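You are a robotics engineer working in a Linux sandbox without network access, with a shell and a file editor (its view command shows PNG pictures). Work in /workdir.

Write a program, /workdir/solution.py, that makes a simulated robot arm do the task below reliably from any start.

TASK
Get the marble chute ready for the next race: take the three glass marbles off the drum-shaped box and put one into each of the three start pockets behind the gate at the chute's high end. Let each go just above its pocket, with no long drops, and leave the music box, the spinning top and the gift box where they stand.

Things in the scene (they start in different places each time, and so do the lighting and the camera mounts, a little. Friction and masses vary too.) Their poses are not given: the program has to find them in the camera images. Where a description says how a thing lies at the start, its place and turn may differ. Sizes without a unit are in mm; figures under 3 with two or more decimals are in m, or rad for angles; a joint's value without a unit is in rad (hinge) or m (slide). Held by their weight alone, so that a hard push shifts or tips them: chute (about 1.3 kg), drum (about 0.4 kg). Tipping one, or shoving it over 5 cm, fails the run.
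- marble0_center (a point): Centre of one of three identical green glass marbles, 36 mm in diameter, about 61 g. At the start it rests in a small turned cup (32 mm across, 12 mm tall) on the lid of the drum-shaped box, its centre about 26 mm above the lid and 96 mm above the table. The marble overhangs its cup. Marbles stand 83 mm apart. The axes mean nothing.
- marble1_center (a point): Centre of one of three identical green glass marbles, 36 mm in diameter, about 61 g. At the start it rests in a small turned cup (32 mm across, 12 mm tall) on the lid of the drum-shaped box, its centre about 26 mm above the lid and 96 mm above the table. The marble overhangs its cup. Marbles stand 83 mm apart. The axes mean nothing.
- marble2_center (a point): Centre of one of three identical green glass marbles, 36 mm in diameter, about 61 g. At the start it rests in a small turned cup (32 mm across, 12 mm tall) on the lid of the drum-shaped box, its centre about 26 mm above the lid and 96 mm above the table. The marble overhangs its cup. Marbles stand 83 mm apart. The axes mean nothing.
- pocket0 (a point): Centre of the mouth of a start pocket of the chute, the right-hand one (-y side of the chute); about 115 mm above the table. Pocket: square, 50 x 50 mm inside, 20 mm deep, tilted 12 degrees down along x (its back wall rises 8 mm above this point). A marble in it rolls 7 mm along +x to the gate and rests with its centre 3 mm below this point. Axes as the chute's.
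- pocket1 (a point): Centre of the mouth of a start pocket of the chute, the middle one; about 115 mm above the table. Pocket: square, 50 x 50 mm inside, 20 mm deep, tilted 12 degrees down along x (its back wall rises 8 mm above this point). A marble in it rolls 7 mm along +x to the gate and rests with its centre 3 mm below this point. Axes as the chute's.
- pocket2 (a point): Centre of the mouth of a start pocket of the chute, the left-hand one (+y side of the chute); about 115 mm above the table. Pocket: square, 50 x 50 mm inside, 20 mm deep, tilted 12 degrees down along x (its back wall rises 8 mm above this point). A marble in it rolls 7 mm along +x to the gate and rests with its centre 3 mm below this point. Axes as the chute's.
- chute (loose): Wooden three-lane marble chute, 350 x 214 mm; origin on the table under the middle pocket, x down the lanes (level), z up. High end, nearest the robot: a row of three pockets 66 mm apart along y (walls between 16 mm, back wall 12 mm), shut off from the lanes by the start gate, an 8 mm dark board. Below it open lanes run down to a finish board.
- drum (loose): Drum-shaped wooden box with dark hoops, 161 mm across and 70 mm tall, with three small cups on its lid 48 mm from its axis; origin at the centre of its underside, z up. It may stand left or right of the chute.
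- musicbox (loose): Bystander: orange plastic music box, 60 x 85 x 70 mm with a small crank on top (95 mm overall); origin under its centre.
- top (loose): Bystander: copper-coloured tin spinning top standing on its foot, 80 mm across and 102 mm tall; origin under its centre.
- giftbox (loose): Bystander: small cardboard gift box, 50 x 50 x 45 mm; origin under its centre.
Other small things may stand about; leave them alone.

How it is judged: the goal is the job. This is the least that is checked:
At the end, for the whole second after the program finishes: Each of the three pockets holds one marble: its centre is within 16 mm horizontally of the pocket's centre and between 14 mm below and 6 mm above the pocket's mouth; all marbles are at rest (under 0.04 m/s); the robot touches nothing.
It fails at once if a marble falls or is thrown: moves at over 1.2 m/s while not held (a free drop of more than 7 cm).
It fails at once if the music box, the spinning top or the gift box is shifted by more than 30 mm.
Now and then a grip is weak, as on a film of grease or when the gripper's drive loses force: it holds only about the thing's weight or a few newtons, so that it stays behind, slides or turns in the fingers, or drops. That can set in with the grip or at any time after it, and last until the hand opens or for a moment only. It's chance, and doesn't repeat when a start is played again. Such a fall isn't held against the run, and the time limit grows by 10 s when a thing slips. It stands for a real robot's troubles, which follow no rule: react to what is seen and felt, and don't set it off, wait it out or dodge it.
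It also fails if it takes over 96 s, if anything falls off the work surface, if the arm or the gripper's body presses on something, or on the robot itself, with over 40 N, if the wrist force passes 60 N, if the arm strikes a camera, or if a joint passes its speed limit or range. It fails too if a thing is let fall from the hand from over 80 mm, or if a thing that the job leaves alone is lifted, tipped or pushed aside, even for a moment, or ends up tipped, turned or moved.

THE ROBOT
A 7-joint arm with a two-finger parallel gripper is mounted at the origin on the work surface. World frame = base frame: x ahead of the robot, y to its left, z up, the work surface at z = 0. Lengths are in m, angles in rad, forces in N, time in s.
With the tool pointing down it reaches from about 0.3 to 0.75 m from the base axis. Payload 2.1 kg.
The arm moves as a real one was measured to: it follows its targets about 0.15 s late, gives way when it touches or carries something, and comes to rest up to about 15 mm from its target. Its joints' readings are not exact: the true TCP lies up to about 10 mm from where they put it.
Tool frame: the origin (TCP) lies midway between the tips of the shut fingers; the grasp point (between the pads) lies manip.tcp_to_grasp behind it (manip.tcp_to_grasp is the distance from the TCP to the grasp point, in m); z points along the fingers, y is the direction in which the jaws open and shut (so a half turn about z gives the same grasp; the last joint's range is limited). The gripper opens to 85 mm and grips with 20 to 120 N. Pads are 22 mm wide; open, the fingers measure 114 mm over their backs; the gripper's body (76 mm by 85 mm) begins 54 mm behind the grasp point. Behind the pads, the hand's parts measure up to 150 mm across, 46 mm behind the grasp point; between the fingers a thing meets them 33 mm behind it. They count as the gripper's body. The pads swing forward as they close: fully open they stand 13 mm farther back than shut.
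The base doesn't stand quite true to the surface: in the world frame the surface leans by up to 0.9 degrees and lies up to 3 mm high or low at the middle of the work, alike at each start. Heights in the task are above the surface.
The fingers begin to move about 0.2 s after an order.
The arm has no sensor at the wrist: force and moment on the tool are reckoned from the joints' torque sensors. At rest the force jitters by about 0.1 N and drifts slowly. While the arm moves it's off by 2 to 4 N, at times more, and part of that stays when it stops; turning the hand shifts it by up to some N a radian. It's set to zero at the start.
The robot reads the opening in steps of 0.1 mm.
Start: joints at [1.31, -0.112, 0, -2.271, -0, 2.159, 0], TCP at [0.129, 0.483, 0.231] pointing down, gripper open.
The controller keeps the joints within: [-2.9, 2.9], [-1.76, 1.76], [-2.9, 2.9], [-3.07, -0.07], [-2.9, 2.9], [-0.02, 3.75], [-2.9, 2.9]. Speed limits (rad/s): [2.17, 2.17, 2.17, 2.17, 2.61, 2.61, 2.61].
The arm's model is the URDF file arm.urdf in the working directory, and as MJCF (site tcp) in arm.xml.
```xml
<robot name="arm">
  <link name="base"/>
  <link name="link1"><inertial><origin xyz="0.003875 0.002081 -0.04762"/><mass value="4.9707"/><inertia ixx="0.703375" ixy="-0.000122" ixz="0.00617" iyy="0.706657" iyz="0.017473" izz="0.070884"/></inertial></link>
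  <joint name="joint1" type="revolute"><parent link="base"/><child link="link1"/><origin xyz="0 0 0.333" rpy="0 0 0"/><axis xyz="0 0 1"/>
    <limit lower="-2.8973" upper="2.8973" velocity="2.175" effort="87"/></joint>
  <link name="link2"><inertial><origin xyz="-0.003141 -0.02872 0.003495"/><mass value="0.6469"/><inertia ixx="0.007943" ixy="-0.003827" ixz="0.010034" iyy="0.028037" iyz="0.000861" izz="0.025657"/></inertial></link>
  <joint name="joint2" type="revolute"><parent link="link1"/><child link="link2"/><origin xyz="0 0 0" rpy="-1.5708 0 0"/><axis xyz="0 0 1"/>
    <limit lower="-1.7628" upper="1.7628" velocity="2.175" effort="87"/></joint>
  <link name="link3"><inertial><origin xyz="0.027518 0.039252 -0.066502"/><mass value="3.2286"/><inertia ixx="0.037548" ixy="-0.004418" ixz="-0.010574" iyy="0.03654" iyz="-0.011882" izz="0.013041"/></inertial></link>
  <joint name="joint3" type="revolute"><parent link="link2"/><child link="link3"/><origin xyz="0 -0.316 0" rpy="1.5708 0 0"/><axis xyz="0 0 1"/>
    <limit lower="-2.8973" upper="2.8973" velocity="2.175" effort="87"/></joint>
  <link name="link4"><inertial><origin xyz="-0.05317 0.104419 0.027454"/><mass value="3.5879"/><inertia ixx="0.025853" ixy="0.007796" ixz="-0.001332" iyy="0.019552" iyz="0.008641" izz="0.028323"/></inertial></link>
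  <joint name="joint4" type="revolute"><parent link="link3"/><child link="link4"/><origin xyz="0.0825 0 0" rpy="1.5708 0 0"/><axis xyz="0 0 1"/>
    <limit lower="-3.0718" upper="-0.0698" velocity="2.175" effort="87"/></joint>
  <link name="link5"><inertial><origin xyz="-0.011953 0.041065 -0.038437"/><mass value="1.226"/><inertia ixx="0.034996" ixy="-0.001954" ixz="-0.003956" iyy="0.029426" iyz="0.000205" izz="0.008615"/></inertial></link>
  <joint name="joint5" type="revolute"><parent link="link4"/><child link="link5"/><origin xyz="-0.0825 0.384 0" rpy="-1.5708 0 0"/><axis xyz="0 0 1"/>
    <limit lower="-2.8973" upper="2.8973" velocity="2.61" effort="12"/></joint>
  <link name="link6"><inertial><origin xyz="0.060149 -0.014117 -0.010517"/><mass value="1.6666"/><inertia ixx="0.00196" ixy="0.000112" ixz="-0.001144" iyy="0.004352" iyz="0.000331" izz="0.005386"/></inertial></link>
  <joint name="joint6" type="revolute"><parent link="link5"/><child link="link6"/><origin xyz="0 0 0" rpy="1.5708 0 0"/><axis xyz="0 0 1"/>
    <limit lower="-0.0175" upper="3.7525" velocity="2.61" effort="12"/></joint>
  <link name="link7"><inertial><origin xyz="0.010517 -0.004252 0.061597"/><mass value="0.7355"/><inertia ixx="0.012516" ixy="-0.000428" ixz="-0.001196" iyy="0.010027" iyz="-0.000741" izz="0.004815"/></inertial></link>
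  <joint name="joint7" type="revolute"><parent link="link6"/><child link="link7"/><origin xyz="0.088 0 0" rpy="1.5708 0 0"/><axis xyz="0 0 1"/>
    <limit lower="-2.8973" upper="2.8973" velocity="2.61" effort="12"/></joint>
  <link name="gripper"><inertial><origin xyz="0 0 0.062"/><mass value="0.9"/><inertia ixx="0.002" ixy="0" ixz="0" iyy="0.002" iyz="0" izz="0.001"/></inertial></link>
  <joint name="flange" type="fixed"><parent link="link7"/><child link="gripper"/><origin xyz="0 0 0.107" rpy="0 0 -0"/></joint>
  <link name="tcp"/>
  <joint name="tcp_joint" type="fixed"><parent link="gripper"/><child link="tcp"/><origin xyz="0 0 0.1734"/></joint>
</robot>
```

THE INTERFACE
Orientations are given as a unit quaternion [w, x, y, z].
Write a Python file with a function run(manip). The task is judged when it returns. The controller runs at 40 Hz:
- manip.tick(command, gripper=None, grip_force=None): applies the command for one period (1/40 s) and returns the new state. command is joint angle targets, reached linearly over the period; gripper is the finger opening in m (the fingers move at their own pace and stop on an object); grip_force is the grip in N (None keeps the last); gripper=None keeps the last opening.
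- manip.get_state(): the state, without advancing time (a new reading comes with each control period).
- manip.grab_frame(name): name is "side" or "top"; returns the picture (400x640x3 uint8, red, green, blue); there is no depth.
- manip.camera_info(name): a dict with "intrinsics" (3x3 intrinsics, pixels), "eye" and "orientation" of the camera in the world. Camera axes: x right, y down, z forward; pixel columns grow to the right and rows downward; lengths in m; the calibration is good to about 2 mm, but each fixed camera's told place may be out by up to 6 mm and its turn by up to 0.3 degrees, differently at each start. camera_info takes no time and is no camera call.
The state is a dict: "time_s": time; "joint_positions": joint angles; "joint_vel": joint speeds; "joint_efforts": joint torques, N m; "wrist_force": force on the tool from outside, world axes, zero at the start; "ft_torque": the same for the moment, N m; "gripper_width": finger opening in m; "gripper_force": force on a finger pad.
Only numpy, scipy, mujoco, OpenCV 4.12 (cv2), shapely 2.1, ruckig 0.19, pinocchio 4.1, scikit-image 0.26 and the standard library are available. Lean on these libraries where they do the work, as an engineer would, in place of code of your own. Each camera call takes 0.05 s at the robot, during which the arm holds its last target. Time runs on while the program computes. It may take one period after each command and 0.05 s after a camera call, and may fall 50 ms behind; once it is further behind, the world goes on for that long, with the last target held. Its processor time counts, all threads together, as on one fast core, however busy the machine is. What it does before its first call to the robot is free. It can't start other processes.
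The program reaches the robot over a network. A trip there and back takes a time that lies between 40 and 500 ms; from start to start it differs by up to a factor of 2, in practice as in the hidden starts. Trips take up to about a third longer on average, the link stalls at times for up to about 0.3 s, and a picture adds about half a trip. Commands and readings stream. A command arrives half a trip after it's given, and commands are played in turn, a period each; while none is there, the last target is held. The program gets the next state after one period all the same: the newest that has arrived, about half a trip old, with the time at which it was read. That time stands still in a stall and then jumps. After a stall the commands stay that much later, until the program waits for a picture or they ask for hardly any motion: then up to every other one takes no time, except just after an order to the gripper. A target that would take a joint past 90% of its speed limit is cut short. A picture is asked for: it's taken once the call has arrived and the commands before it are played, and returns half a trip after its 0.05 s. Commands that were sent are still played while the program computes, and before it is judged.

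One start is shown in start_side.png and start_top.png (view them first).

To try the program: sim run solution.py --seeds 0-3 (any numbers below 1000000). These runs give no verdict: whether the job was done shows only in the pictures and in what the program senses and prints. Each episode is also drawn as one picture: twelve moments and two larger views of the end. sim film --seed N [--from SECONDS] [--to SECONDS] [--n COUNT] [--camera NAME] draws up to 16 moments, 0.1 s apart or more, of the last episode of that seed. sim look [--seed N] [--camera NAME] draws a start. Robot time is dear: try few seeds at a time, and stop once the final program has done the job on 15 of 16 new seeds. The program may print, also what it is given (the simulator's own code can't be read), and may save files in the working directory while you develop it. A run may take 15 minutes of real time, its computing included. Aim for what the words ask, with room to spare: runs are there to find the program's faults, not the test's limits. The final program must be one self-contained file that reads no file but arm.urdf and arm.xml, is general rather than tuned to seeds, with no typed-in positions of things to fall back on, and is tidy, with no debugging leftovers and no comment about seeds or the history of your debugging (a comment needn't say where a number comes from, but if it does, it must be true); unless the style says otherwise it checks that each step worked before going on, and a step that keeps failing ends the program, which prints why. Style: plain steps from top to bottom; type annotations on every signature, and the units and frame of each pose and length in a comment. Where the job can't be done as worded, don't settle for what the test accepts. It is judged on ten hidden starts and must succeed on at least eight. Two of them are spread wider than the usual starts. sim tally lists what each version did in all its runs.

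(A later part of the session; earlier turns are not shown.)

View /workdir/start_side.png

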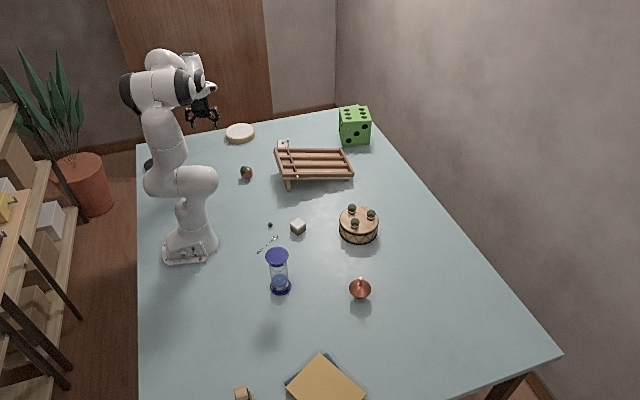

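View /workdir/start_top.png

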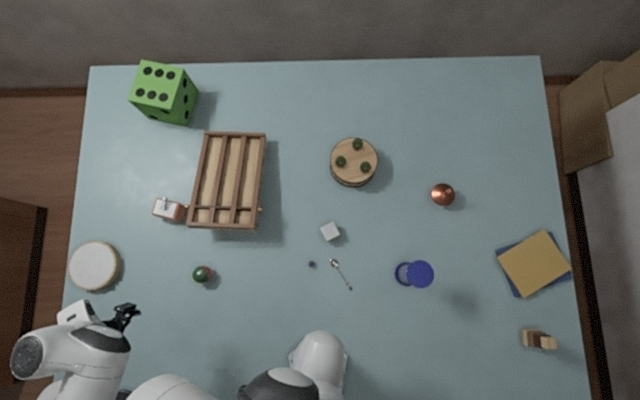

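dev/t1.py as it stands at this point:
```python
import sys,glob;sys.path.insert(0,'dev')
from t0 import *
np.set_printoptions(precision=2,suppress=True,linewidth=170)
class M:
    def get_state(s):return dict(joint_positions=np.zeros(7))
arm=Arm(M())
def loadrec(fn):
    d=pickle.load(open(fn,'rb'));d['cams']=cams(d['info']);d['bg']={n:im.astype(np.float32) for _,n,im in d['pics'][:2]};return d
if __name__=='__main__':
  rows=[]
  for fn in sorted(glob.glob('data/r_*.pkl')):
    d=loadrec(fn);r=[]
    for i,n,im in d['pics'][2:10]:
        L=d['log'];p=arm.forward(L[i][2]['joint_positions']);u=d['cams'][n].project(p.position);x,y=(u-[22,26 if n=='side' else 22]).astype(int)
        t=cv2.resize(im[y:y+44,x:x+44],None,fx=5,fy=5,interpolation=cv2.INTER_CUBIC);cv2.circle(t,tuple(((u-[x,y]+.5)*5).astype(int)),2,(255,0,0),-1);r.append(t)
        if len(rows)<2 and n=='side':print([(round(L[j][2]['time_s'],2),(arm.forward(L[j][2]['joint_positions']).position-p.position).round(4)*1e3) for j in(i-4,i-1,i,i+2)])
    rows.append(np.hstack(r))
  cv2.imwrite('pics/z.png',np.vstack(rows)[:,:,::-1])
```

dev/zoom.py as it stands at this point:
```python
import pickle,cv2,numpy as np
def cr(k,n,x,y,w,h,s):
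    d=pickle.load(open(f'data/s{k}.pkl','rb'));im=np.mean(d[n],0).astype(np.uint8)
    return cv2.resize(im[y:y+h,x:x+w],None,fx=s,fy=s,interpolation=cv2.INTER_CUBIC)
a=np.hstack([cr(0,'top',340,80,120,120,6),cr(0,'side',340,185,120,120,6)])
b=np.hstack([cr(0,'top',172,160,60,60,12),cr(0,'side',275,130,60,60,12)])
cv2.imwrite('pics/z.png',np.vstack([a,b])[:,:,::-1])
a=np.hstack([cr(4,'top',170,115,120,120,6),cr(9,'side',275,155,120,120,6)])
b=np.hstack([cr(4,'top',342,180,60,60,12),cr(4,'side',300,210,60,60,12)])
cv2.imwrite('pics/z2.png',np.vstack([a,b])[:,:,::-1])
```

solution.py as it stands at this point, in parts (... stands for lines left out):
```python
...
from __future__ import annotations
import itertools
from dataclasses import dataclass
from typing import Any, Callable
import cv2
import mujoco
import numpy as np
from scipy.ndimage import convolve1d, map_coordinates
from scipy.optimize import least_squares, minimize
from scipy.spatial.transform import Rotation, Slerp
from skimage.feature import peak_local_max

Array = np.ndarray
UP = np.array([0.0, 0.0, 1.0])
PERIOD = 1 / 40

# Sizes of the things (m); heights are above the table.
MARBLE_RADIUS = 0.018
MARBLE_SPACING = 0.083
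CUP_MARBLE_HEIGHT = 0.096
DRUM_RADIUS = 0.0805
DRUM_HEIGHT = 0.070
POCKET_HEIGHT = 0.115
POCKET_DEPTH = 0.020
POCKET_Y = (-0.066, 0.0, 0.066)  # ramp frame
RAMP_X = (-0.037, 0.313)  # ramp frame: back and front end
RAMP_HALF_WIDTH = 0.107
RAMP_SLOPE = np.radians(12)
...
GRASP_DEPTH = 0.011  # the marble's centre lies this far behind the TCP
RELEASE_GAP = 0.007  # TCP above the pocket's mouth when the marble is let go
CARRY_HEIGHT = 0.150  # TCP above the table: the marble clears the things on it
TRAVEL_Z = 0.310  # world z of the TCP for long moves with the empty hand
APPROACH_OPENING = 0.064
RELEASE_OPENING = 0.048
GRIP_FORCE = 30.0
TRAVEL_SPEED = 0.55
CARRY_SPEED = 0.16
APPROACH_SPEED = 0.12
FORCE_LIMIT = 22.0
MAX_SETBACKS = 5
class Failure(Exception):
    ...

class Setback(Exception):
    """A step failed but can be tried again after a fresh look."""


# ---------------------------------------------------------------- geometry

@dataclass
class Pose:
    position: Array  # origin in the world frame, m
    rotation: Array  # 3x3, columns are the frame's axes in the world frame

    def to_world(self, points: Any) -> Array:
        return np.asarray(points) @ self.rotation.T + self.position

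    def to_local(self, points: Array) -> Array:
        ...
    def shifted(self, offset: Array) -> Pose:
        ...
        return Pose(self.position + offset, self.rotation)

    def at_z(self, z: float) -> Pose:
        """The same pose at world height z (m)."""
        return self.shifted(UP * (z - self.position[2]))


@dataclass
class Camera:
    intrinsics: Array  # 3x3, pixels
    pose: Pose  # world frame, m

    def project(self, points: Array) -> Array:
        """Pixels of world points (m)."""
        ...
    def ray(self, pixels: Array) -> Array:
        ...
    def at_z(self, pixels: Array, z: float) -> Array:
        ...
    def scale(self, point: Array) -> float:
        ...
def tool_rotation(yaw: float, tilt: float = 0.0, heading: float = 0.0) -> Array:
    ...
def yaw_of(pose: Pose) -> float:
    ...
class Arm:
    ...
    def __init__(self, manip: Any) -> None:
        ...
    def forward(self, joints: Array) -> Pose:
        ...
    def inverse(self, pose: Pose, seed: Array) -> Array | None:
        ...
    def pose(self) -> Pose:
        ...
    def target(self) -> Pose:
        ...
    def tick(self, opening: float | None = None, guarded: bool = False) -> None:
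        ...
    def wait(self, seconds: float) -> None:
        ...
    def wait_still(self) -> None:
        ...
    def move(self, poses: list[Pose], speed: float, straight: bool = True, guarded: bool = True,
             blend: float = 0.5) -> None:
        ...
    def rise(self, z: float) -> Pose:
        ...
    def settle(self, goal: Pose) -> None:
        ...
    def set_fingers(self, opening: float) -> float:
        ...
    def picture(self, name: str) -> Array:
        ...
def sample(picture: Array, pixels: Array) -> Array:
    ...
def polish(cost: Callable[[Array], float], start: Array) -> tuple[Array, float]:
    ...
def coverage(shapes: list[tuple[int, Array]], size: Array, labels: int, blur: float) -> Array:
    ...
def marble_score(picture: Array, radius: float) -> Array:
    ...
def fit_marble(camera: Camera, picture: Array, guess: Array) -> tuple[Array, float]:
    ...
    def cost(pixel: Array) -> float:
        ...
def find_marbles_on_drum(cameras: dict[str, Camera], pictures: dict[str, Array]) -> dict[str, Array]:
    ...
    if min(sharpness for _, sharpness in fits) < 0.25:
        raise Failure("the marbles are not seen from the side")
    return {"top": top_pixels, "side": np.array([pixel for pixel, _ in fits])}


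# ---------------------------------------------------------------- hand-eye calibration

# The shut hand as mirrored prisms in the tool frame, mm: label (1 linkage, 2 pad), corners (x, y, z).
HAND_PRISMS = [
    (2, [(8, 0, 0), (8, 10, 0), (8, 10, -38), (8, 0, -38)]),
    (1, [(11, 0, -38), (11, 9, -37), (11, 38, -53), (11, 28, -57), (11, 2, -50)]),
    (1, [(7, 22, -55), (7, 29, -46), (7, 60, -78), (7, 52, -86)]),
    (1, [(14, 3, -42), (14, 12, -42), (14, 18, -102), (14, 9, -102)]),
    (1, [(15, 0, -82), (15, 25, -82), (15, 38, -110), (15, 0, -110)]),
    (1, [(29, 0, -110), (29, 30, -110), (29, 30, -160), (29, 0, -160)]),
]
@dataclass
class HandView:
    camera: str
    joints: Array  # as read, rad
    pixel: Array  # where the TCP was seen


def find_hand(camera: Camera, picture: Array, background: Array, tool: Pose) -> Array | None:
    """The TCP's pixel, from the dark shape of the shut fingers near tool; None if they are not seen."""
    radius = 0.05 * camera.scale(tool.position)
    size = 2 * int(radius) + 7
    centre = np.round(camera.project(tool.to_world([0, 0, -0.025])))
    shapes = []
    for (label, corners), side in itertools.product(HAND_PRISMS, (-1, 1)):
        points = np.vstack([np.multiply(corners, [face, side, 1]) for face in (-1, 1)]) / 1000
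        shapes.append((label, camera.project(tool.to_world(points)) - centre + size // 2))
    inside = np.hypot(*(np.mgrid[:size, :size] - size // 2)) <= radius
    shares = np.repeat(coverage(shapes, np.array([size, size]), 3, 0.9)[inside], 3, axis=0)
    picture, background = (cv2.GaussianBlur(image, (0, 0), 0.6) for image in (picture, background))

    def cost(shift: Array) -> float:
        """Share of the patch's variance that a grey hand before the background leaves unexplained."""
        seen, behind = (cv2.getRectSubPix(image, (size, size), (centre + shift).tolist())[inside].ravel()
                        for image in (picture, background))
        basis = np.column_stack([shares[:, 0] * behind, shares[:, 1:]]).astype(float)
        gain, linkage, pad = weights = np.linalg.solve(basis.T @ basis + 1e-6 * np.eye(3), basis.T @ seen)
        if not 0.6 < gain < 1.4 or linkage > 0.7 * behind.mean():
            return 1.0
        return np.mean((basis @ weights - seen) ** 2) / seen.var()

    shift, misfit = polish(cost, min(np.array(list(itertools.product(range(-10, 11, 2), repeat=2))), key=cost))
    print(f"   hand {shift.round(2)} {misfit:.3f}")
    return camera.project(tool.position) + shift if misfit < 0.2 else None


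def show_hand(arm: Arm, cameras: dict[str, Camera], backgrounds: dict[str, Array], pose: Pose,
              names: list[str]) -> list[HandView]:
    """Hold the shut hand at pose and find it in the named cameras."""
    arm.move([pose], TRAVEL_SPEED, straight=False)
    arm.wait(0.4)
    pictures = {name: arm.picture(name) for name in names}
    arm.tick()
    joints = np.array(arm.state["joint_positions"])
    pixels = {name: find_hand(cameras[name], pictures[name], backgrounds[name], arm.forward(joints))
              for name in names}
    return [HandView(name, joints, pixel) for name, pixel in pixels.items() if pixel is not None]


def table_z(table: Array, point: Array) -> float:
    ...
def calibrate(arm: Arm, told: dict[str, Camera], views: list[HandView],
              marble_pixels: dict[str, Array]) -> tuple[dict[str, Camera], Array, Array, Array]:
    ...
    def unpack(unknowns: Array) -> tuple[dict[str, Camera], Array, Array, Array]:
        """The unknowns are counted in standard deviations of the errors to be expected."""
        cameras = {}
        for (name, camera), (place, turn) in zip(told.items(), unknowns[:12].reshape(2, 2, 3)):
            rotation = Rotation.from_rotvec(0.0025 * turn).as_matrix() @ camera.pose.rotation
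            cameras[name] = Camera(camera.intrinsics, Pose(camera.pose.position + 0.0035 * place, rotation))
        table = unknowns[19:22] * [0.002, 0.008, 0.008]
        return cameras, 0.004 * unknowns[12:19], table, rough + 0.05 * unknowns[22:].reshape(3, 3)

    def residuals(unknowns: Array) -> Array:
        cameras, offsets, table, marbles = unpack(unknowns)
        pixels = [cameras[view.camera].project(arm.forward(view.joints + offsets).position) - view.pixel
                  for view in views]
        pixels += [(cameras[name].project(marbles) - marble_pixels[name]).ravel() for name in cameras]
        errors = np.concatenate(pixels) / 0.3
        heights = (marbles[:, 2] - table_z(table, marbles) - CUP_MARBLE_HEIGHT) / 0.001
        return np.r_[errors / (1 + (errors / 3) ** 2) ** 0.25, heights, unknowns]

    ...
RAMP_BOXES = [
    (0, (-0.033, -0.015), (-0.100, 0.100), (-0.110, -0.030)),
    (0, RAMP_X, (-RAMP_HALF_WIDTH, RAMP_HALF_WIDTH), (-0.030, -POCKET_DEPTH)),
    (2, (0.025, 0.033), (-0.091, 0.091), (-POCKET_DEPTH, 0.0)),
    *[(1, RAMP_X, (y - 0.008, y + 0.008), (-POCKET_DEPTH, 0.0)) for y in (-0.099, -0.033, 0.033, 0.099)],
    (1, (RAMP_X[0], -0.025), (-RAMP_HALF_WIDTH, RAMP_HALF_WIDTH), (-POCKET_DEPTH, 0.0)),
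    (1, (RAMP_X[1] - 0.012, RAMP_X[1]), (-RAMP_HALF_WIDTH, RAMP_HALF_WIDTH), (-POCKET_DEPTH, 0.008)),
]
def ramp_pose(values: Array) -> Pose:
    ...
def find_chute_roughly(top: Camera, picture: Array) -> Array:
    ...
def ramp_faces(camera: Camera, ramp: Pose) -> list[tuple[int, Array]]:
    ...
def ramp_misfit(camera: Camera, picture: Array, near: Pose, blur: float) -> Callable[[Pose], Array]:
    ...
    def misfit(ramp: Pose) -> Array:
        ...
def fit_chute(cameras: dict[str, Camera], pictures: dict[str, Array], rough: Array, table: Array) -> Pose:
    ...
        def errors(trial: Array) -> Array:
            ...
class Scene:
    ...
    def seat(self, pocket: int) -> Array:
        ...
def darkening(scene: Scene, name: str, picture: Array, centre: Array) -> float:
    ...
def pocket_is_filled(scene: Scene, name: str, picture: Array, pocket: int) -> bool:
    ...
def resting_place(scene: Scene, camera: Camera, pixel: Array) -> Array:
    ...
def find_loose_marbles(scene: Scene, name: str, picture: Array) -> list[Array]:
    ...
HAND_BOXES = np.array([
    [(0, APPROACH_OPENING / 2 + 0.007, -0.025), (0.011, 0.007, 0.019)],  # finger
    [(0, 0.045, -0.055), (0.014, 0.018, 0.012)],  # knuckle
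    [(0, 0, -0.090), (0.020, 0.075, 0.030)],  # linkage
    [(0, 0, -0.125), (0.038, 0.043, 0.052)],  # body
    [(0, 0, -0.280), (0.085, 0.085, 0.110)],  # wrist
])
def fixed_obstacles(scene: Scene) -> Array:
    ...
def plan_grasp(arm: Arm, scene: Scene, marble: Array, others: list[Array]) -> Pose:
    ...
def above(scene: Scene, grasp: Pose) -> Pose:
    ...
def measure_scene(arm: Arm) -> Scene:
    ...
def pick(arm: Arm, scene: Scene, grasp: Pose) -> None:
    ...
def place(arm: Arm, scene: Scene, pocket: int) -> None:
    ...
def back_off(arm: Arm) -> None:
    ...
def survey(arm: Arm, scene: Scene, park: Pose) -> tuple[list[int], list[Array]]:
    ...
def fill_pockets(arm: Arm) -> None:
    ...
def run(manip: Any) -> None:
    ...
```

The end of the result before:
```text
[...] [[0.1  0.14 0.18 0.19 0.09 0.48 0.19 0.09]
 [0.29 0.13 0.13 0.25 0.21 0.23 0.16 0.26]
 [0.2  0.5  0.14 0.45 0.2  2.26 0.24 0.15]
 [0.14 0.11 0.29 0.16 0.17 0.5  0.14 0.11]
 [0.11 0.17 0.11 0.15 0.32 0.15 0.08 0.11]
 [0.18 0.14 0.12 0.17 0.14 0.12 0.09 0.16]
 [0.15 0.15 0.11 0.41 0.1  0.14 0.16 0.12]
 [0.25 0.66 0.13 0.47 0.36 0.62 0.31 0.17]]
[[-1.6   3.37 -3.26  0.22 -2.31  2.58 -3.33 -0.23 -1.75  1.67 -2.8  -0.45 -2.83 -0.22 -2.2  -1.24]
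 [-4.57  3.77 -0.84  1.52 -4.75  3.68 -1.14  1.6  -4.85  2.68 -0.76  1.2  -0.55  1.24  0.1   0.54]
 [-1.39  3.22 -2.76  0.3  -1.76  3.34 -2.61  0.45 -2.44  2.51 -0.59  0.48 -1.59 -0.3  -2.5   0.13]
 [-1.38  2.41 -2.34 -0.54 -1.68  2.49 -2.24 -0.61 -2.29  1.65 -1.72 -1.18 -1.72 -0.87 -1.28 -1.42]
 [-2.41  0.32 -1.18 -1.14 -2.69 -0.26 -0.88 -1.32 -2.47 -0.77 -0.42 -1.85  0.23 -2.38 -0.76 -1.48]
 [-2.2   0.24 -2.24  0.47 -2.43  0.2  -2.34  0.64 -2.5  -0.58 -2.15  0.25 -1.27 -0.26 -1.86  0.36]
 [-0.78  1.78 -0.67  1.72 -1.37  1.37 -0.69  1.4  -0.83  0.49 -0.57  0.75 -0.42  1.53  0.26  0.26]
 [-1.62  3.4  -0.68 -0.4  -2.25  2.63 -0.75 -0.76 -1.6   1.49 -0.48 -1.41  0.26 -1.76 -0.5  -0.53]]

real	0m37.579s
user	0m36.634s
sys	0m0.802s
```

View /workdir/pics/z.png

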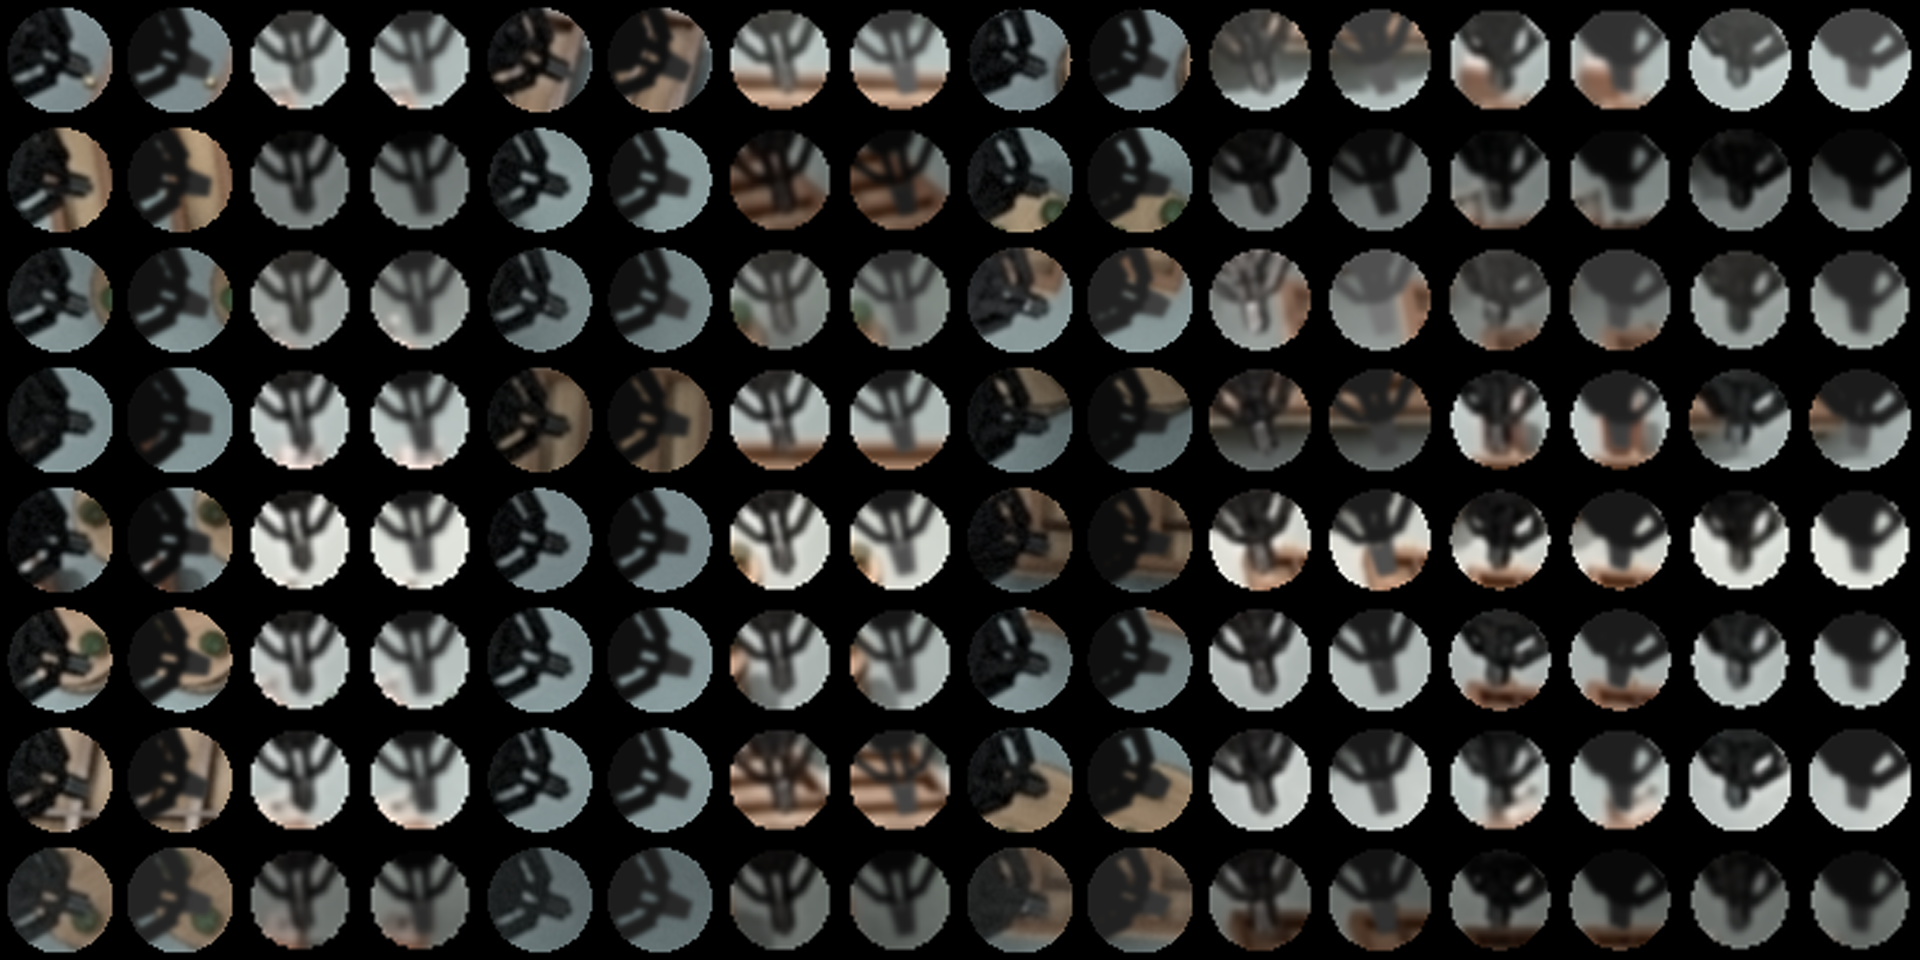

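```bash
cd /workdir; cat > dev/b2.py <<'E'
import sys,glob;sys.path.insert(0,'dev')
from t1 import *
V=pickle.load(open('data/views2.pkl','rb'));E=[]
for fn in sorted(glob.glob('data/r_*.pkl')):
    d=loadrec(fn);c=d['cams'];arm.joint_offsets=np.zeros(7)
    vs=[HandView(v['n'],v['q'],c[v['n']].project(arm.forward(v['q']).position)+v['s']) for v in V if v['fn']==fn and v['c']<.1]
    if not vs:continue
    ks=[v['k'] for v in V if v['fn']==fn and v['c']<.1]
    mp=find_marbles_on_drum(c,d['bg']);cc,off,tab,cups=calibrate(arm,c,vs,mp)
    ramp=fit_chute(cc,d['bg'],find_chute_roughly(cc['top'],d['bg']['top']),tab);sc=Scene(cc,d['bg'],tab,cups,ramp)
    last={n:im.astype(np.float32) for _,n,im in d['pics']}
    pp={n:np.array([fit_marble(cc[n],last[n],sc.seat(k))[0] for k in range(3)]) for n in cc}
    P=np.array([least_squares(lambda p:np.concatenate([cc[n].project(p)-pp[n][k] for n in cc]),sc.seat(k)).x for k in range(3)])
    print('seat err',((P-[sc.seat(k) for k in range(3)])@ramp.rotation*1e3).round(1).tolist(), (cups[:,2].mean()*1e3).round(1))
    E.append(dict(c=c,vs=vs,ks=ks,mp=mp,cups=cups,ramp=ramp,rp={n:cc[n].project(ramp.position) for n in cc}))
arm.joint_offsets=np.zeros(7)
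def parts(x,k):
    e=E[k];u=x[12+31*k:12+31*(k+1)];C={}
    for (n,cam),(p,t) in zip(e['c'].items(),u[:12].reshape(2,2,3)):C[n]=Camera(cam.intrinsics,Pose(cam.pose.position+.0035*p,Rotation.from_rotvec(.0025*t).as_matrix()@cam.pose.rotation))
    P=np.vstack([e['cups'],e['ramp'].position])+u[19:].reshape(4,3)*.05;off=x[:7]*.006+u[12:19]*SO
    hv=np.array([C[v.camera].project(arm.forward(v.joints+off).to_world([0,0,x[10]*.005]))-v.pixel for v in e['vs']])
    pm=np.array([C[n].project(P)-np.vstack([e['mp'][n],e['rp'][n]]) for n in C])
    h=P[:,2]-table_z(x[7:10]*[.003,.016,.016],P)-[.096,.096,.096,.115+x[11]*.002]
    return hv,pm,h,u[:19]
def F(x):
    o=[x[:12]]
    for k in range(len(E)):
        hv,pm,h,u=parts(x,k);o+=[hv.ravel()/.25,pm.ravel()/.25,h/.0007,u]
    return np.concatenate(o)
for SO in(.003,.0003):
    r=least_squares(F,np.zeros(12+31*len(E)),max_nfev=5);x=r.x;print('SO',SO,r.cost,'off',x[:7]*6,'table',x[7:10]*[3,16,16],'tip',x[10]*5,x[11]*2)
    R=np.full((len(E),8,2),np.nan)
    for k in range(len(E)):
        hv,pm,h,u=parts(x,k);R[k,E[k]['ks']]=hv;print(u,h*1e3,pm[:,3].ravel())
    print(np.nanmean(R,0).T,np.nanstd(R,0).T)
E
time OMP_NUM_THREADS=1 OPENBLAS_NUM_THREADS=1 python dev/b2.py
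```

```text
   bundle [0.4 0.6 0.6 0.9 0.6 0.6 0.8 0.6] [ 0.8  0.1  0.6  0.  -0.8 -0.4  0.9 -0.4 -0.1 -0.  -0.6 -1.1  1.1 -0.1  1.2 -0.3  1.2 -0.3 -0.  -0.7 -0.2  0.9]
   chute [ 0.44  0.2   0.12 -0.14] 0.0028 0.28
seat err [[1.8, -4.9, 3.0], [2.8, -2.3, -1.8], [1.0, -5.6, 5.2]] 92.3
   bundle [0.3 0.3 0.9 1.3 0.5 0.9 0.6 1.3] [ 1.1 -1.7  0.5 -1.4 -1.  -0.3  0.1  0.1  0.6  0.9 -0.4  0.1  0.7  0.4  0.9 -0.2  1.6  0.1  0.  -0.9  0.   0.6]
   chute [0.42 0.24 0.12 0.22] 0.003 0.33
seat err [[1.2, -2.2, 1.2], [0.9, -3.0, 3.1], [0.1, -6.0, 6.3]] 93.2
   bundle [0.4 0.7 1.  1.  0.6 1.6 0.2] [ 0.9 -0.3  0.9 -0.2 -0.9  0.3  0.5  0.1 -0.2 -0.2 -0.4 -1.2  0.6  0.9  0.9 -0.6  1.3  0.4  0.   0.2  0.   0.3]
   chute [ 0.6  -0.11  0.11 -0.21] -0.007 0.21
seat err [[0.3, 1.4, 3.8], [1.6, 1.6, 2.8], [1.2, 0.6, 7.0]] 97.2
   bundle [0.5 0.7 0.8 1.2 0.6 0.7 0.6 0.7] [ 0.4 -0.3  1.2 -0.5 -0.8  0.3  0.4 -0.2 -0.5 -0.2 -0.1 -1.   0.7  0.2  0.9 -0.1  0.9  0.3 -0.  -0.6 -0.2  0.5]
   chute [ 0.44  0.16  0.12 -0.11] 0.0057 0.26
seat err [[4.0, -3.8, 5.2], [7.1, -5.5, 11.4], [6.0, 6.2, -1.2]] 93.6
   bundle [0.3 0.9 0.5 0.9 0.2 0.6 1.5 0.4] [-0.4 -0.4 -0.1 -0.3  0.2 -0.1 -0.1 -0.6 -0.4 -0.4  0.3 -0.2  0.8  0.2  1.   0.1  1.2  0.6 -0.   0.3  0.1  0.4]
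   chute [ 0.53 -0.14  0.12 -0.21] 0.0001 0.27
seat err [[1.9, 3.1, 1.0], [1.4, 3.0, 0.0], [4.2, 1.8, -6.3]] 97.5
   bundle [0.1 0.1 0.7 1.  0.4 0.8 1.1 1. ] [-0.4 -0.6  0.1 -0.4  0.3  0.1  0.7 -0.1  0.1  0.2 -0.6 -0.8  0.5  0.3  0.7 -0.2  1.3  0.6 -0.   0.1  0.1  0.3]
   chute [ 0.59 -0.28  0.11 -0.25] -0.0036 0.21
seat err [[7.2, 5.2, 3.1], [2.9, 8.7, -6.8], [0.2, 8.7, -6.1]] 97.0
   bundle [0.2 0.9 0.7 0.8 0.9 1.5 0.5 1.6] [ 0.2  0.2  0.1  0.1 -0.3 -0.2 -0.2 -0.4  0.6  1.3  0.  -0.1  0.8  0.2  0.9 -0.3  1.  -0.3 -0.  -0.7 -0.1  0.6]
   chute [0.44 0.29 0.12 0.04] 0.0025 0.34
seat err [[2.6, -0.8, -2.3], [2.6, -1.6, -3.1], [1.5, -3.6, -1.4]] 93.7
   bundle [0.2 0.7 0.8 0.7 0.8 1.3 1.3 0.8] [ 0.9 -0.  -0.2  0.2 -0.7 -0.8 -0.2 -1.  -0.1  0.   0.2  0.4  1.   0.5  1.2 -0.3  1.2 -0.   0.   0.1  0.1  0.2]
   chute [ 0.53 -0.14  0.11 -0.06] -0.004 0.26
seat err [[-0.4, 3.1, 3.8], [-0.5, 1.7, 4.7], [7.9, 1.2, 0.3]] 96.7
SO 0.003 40.26870287006039 off [ 0.42  6.75  6.07  1.24 12.3  -3.9   0.  ] table [-2.11 -6.79 13.14] tip -2.690153273375123 0.7559607488618187
[ 0.57  0.4  -0.1   0.25 -0.64 -0.11  0.8  -0.3   0.01 -0.05 -0.22 -0.95  0.39 -0.06  0.3  -0.06 -0.1  -0.49 -0.  ] [-0.03  0.03 -0.03  0.  ] [ 0.   -0.01 -0.02  0.01]
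[ 0.79 -1.4   0.05 -1.26 -0.9  -0.06  0.01  0.25  0.68  0.91 -0.13  0.33 -0.11  0.07  0.02  0.01  0.44 -0.08  0.  ] [ 0.06 -0.12 -0.08 -0.02] [ 0.01 -0.01 -0.02 -0.02]
[ 0.5   0.05  1.11 -0.07 -0.79  0.57  0.47  0.88 -0.14 -0.3  -0.38 -0.91 -0.2   0.33 -0.06 -0.17  0.41  0.07 -0.  ] [ 0.15  0.05  0.16 -0.42] [ 0.18 -0.03 -0.12 -0.26]
[-0.04  0.07  0.51 -0.3  -0.6   0.82  0.09  0.07 -0.55 -0.43  0.3  -0.87 -0.04  0.58  0.07  0.01 -0.16  0.2   0.  ] [ 0.11 -0.1  -0.09  0.24] [-0.09 -0.01  0.02  0.2 ]
[-0.78 -0.05 -0.92 -0.06  0.49  0.18 -0.38 -0.63 -0.34 -0.33  0.67  0.1   0.13  0.04  0.15  0.24  0.24  0.43 -0.  ] [-0.05 -0.04  0.    0.32] [-0.12 -0.02  0.01  0.22]
[-0.65 -0.25 -0.26 -0.31  0.44  0.35  0.59 -0.14  0.21  0.33 -0.46 -0.42 -0.41 -0.14 -0.28  0.25  0.28  0.38 -0.  ] [-0.3   0.07  0.03  0.16] [-0.06 -0.06 -0.04  0.12]
[-0.1   0.59 -0.61  0.35 -0.17  0.09 -0.37 -0.51  0.61  1.47  0.39  0.13  0.01  0.    0.04 -0.18 -0.18 -0.48  0.  ] [ 0.01  0.11 -0.13 -0.08] [ 0.03 -0.   -0.03 -0.07]
[ 0.57  0.35 -0.38  0.33 -0.56 -0.72 -0.25 -0.97 -0.05  0.27  0.45  0.7   0.27 -0.27  0.27  0.01  0.1  -0.37  0.  ] [-0.18 -0.01  0.16 -0.09] [ 0.04 -0.06 -0.08 -0.04]
[[ 0.03  0.04  0.    0.07 -0.05  0.14 -0.05  0.01]
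 [ 0.07 -0.06 -0.04 -0.07  0.11  0.04  0.02  0.01]] [[0.07 0.1  0.14 0.07 0.12 0.09 0.07 0.1 ]
 [0.06 0.09 0.11 0.07 0.08 0.08 0.07 0.09]]
SO 0.0003 43.85081070799428 off [ 0.34  6.84  6.38  1.2  12.51 -3.93  0.  ] table [-2.11 -5.94 13.04] tip -2.6705875432706256 0.7520261027194958
[ 0.59  0.32 -0.06  0.23 -0.67 -0.5   0.74 -0.4  -0.11  0.03 -0.1  -1.25  0.13 -0.04  0.12  0.02 -0.01 -0.06  0.  ] [-0.05  0.01 -0.06 -0.01] [ 0.01 -0.01 -0.02  0.  ]
[ 0.83 -1.38  0.06 -1.26 -0.92  0.01  0.03  0.25  0.71  0.89 -0.21  0.39 -0.03  0.02 -0.01 -0.01  0.06 -0.    0.  ] [ 0.07 -0.12 -0.08 -0.01] [ 0.01 -0.01 -0.01 -0.01]
[ 0.56  0.08  1.32  0.01 -0.84  0.82  0.51  0.88  0.04 -0.28 -0.49 -0.83 -0.06  0.11 -0.05 -0.09  0.05  0.01  0.  ] [ 0.19  0.09  0.2  -0.38] [ 0.16 -0.02 -0.09 -0.24]
[-0.06  0.04  0.66 -0.2  -0.62  0.92  0.08  0.01 -0.36 -0.41  0.24 -0.81 -0.02  0.16 -0.   -0.07 -0.02  0.03 -0.  ] [ 0.16 -0.04 -0.04  0.32] [-0.12 -0.01  0.04  0.26]
[-0.82 -0.16 -1.07 -0.13  0.58 -0.   -0.52 -0.56 -0.46 -0.38  0.77 -0.05  0.07 -0.03  0.07  0.08  0.05  0.07 -0.  ] [-0.06 -0.04 -0.01  0.31] [-0.12 -0.02  0.01  0.21]
[-0.71 -0.06 -0.47 -0.43  0.52  0.78  0.69  0.08  0.16  0.21 -0.55 -0.02 -0.16 -0.09 -0.15  0.07  0.01  0.04 -0.  ] [-0.32  0.04  0.01  0.08] [-0.03 -0.06 -0.06  0.07]
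[-0.07  0.66 -0.51  0.38 -0.23  0.18 -0.26 -0.57  0.65  1.53  0.37  0.2  -0.03  0.01 -0.03 -0.05 -0.05 -0.07  0.  ] [-0.    0.11 -0.15 -0.07] [ 0.03 -0.01 -0.04 -0.06]
[ 0.6   0.29 -0.51  0.26 -0.55 -1.03 -0.33 -1.02 -0.22  0.31  0.55  0.44  0.11 -0.09  0.1   0.07  0.01 -0.04 -0.  ] [-0.21 -0.04  0.12 -0.15] [ 0.07 -0.06 -0.09 -0.08]
[[ 0.03  0.04  0.    0.08 -0.05  0.14 -0.05  0.01]
 [ 0.07 -0.06 -0.04 -0.07  0.11  0.04  0.01  0.02]] [[0.08 0.11 0.14 0.07 0.14 0.1  0.08 0.11]
 [0.09 0.09 0.11 0.09 0.08 0.09 0.09 0.12]]

real	0m12.405s
user	0m12.132s
sys	0m0.126s
```

```bash
cd /workdir; python - <<'E'
import re
s=open('solution.py').read()
a=s.index("# The shut hand as mirrored");b=s.index("@dataclass\nclass HandView")
s=s[:a]+'''# The dark outline of the shut hand, fitted to pictures of it, as prisms mirrored in y. Tool frame, mm:
# label (1 linkage, 2 pad), half thickness along x, corners (y, z).
HAND_PRISMS = [
    (2, 5, [(0, -1), (10, -1), (15, -39), (0, -33)]),
    (1, 7, [(0, -38), (10, -39), (31, -49), (29, -56), (7, -49)]),
    (1, 11, [(22, -51), (27, -45), (60, -86), (53, -93)]),
    (1, 3, [(46, -80), (55, -89), (33, -113), (26, -105)]),
    (1, 15, [(5, -44), (10, -45), (21, -103), (8, -103)]),
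    (1, 11, [(0, -77), (23, -81), (39, -111), (0, -111)]),
    (1, 32, [(0, -111), (35, -111), (35, -160), (0, -160)]),
]


'''+s[b:]
a=s.index("    radius = 0.05 * camera.scale(tool");b=s.index("def show_hand")
s=s[:a]+'''    radius = 0.06 * camera.scale(tool.position)
    size = 2 * int(radius) + 7
    centre = np.round(camera.project(tool.to_world([0, 0, -0.04])))
    shapes = []
    for (label, half, corners), side in itertools.product(HAND_PRISMS, (-1, 1)):
        points = np.array([(x, side * y, z) for y, z in corners for x in (-half, half)]) / 1000
        shapes.append((label, camera.project(tool.to_world(points)) - centre + size // 2))
    inside = np.hypot(*(np.mgrid[:size, :size] - size // 2)) <= radius
    shares = np.repeat(coverage(shapes, np.array([size, size]), 3, 1.0)[inside], 3, axis=0)
    picture, background = (cv2.GaussianBlur(image, (0, 0), blur) for image in (picture, background))

    def cost(shift: Array) -> float:
        """Per cent of the change from the background that a grey hand at this shift leaves unexplained."""
        seen, behind = (cv2.getRectSubPix(image, (size, size), (centre + shift).tolist())[inside].ravel()
                        for image in (picture, background))
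        basis = np.column_stack([shares[:, 0] * behind, shares[:, 1:]]).astype(float)
        weights = np.linalg.solve(basis.T @ basis + 1e-6 * np.eye(3), basis.T @ seen)
        return 100 * np.sum((basis @ weights - seen) ** 2) / np.sum((seen - behind) ** 2)

    shift, misfit = polish(cost, min(np.array(list(itertools.product(range(-10, 11, 2), repeat=2))), key=cost))
    print(f"   hand {shift.round(2)} {misfit:.1f}")
    return camera.project(tool.position) + shift if misfit < 10 else None


'''+s[b:]
s=s.replace("background: Array, tool: Pose) ->","background: Array, tool: Pose, blur: float) ->")
s=s.replace("backgrounds[name], arm.forward(joints))\n","backgrounds[name], arm.forward(joints), BLUR[name])\n")
s=s.replace("PERIOD = 1 / 40\n","PERIOD = 1 / 40\nBLUR = {\"top\": 0.4, \"side\": 0.9}  # pixels of blur that make the cameras' pictures equally soft\n")
s=s.replace("0.004 * unknowns[12:19]","0.008 * unknowns[12:19]").replace("[0.002, 0.008, 0.008]","[0.003, 0.011, 0.011]").replace("np.concatenate(pixels) / 0.3","np.concatenate(pixels) / 0.2")
open('solution.py','w').write(s)
E
cat > dev/t2.py <<'E'
import sys,glob;sys.path.insert(0,'dev')
from t1 import *
def scene(d):
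    c=d['cams'];arm.joint_offsets=np.zeros(7);vs=[]
    for i,n,im in d['pics'][2:10]:
        q=d['log'][i][2]['joint_positions'];u=find_hand(c[n],im.astype(np.float32),d['bg'][n],arm.forward(q),BLUR[n])
        if u is not None:vs.append(HandView(n,q,u))
    cc,off,tab,cups=calibrate(arm,c,vs,find_marbles_on_drum(c,d['bg']));arm.joint_offsets=off
    ramp=fit_chute(cc,d['bg'],find_chute_roughly(cc['top'],d['bg']['top']),tab);return Scene(cc,d['bg'],tab,cups,ramp)
if __name__=='__main__':
  rows=[]
  for fn in sorted(glob.glob('data/r_*.pkl'))[:8]:
    d=loadrec(fn);sc=scene(d);r=[];last={n:im for _,n,im in d['pics']}
    print('cups',sc.cups.mean(0)*1e3,'vs shared plane',(sc.cups[:,2]-.096-table_z([-.0021,-.0063,.013],sc.cups)).mean()*1e3,(sc.ramp.position[2]-.115-table_z([-.0021,-.0063,.013],sc.ramp.position))*1e3)
    x,y=np.mgrid[.06:-.06:-.0005,.12:-.12:-.0005];P=sc.ramp.to_world(np.dstack([x,y,0*x]))
    for n in('top','side'):
      for im in(d['bg'][n],last[n]):
        t=(cv2.remap(im.astype(np.float32),sc.cameras[n].project(P).astype(np.float32),None,cv2.INTER_CUBIC)*150/d['bg'][n].mean()).clip(0,255).astype(np.uint8)
        for c in(108,240,372):cv2.rectangle(t,(c-50,70),(c+50,170),(0,255,255))
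        cv2.rectangle(t,(26,-5),(454,194),(0,255,255));r.append(t)
    rows.append(np.hstack(r))
  cv2.imwrite('pics/z.png',np.vstack(rows)[:,:,::-1])
E
OMP_NUM_THREADS=1 OPENBLAS_NUM_THREADS=1 python dev/t2.py | grep -v hand
```

View /workdir/pics/z.png

```text
   bundle [0.3 0.2 0.3 0.9 0.5 0.9 0.7 0.3] [ 0.7  0.4  0.2  0.1 -0.9 -0.   0.9 -0.3  0.1  0.1 -0.5 -1.   0.5  0.1  0.8 -0.2  0.7 -0.2  0.  -0.6 -0.2  0.8]
   chute [ 0.44  0.2   0.12 -0.14] 0.0031 0.28
cups [ 542.08 -297.43   91.33] vs shared plane 1.5663888427401076 2.2749135421894544
   bundle [0.5 0.3 0.8 0.7 0.9 1.3 0.2 0.4] [ 0.9 -1.4 -0.  -1.3 -1.  -0.5  0.1  0.   0.6  0.9 -0.3  0.6  0.2  0.4  0.7 -0.2  1.6 -0.1 -0.  -1.  -0.1  0.7]
   chute [0.42 0.24 0.12 0.22] 0.0031 0.33
cups [ 451.97 -167.33   91.64] vs shared plane -0.3836656635633023 0.37894149434323243
   bundle [0.7 0.8 1.2 0.5 0.5 1.2 0.6] [ 0.9  0.   0.8 -0.1 -1.1  0.4  0.7  0.5 -0.1 -0.4 -0.5 -1.2  0.2  0.9  0.5 -0.1  1.   0.7 -0.  -0.  -0.   0.2]
   chute [ 0.6  -0.11  0.11 -0.21] -0.007 0.21
cups [544.76 245.52  96.67] vs shared plane -0.13844737447681127 -3.153493551777275
   bundle [0.6 0.4 0.7 1.  0.9 0.6 0.3 0.2] [ 0.3 -0.1  1.  -0.4 -1.   0.7  0.5 -0.  -0.4 -0.1  0.2 -1.1  0.1  0.3  0.6  0.3  1.1  0.   0.  -0.6 -0.2  0.5]
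   chute [ 0.44  0.16  0.12 -0.11] 0.0065 0.27
cups [ 634.99 -201.63   92.77] vs shared plane 2.346401015269245 5.146744716847883
   bundle [0.8 1.2 0.3 0.6 0.4 0.8 1.  0.2] [-0.9  0.  -0.3  0.1  0.2 -0.4  0.  -1.  -0.2 -0.1  0.5  0.4  0.4  0.4  0.8  0.1  1.3  0.4  0.   0.2  0.1  0.3]
   chute [ 0.53 -0.14  0.12 -0.21] 0.0009 0.26
cups [550.08 263.53  97.62] vs shared plane 0.6112719764590319 5.210736005998053
   bundle [0.4 0.3 1.1 0.7 0.5 0.8 0.5 0.9] [-0.5 -0.4  0.3 -0.2  0.3 -0.1  0.8 -0.2  0.1  0.1 -0.8 -0.5  0.1  0.7  0.4  0.   1.2  0.8  0.  -0.4  0.2 -0. ]
   chute [ 0.59 -0.28  0.11 -0.25] -0.0042 0.22
cups [564.31 352.37  94.85] vs shared plane -3.2225489495930932 1.3182242722704847
   bundle [0.3 1.5 0.7 0.4 1.1 1.8 0.5 0.7] [-0.1  0.5 -0.5  0.4 -0.2 -0.3 -0.3 -0.6  0.7  1.4  0.3  0.3  0.5  0.2  0.6 -0.3  1.2 -0.5 -0.  -0.7 -0.2  0.6]
   chute [0.44 0.29 0.12 0.04] 0.0026 0.34
cups [ 478.83 -181.77   92.46] vs shared plane 0.7933754955618088 0.5732697406857375
   bundle [0.5 0.6 0.5 0.4 0.7 1.6 0.7 1. ] [ 0.6  0.4 -0.6  0.3 -0.6 -0.7 -0.2 -1.5 -0.   0.2  0.4  0.8  0.4  0.5  0.7 -0.2  1.3 -0.  -0.   0.   0.3  0. ]
   chute [ 0.52 -0.14  0.11 -0.06] -0.0056 0.25
cups [526.67 325.75  96.27] vs shared plane -1.6922316303339655 -1.34827776500025
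```

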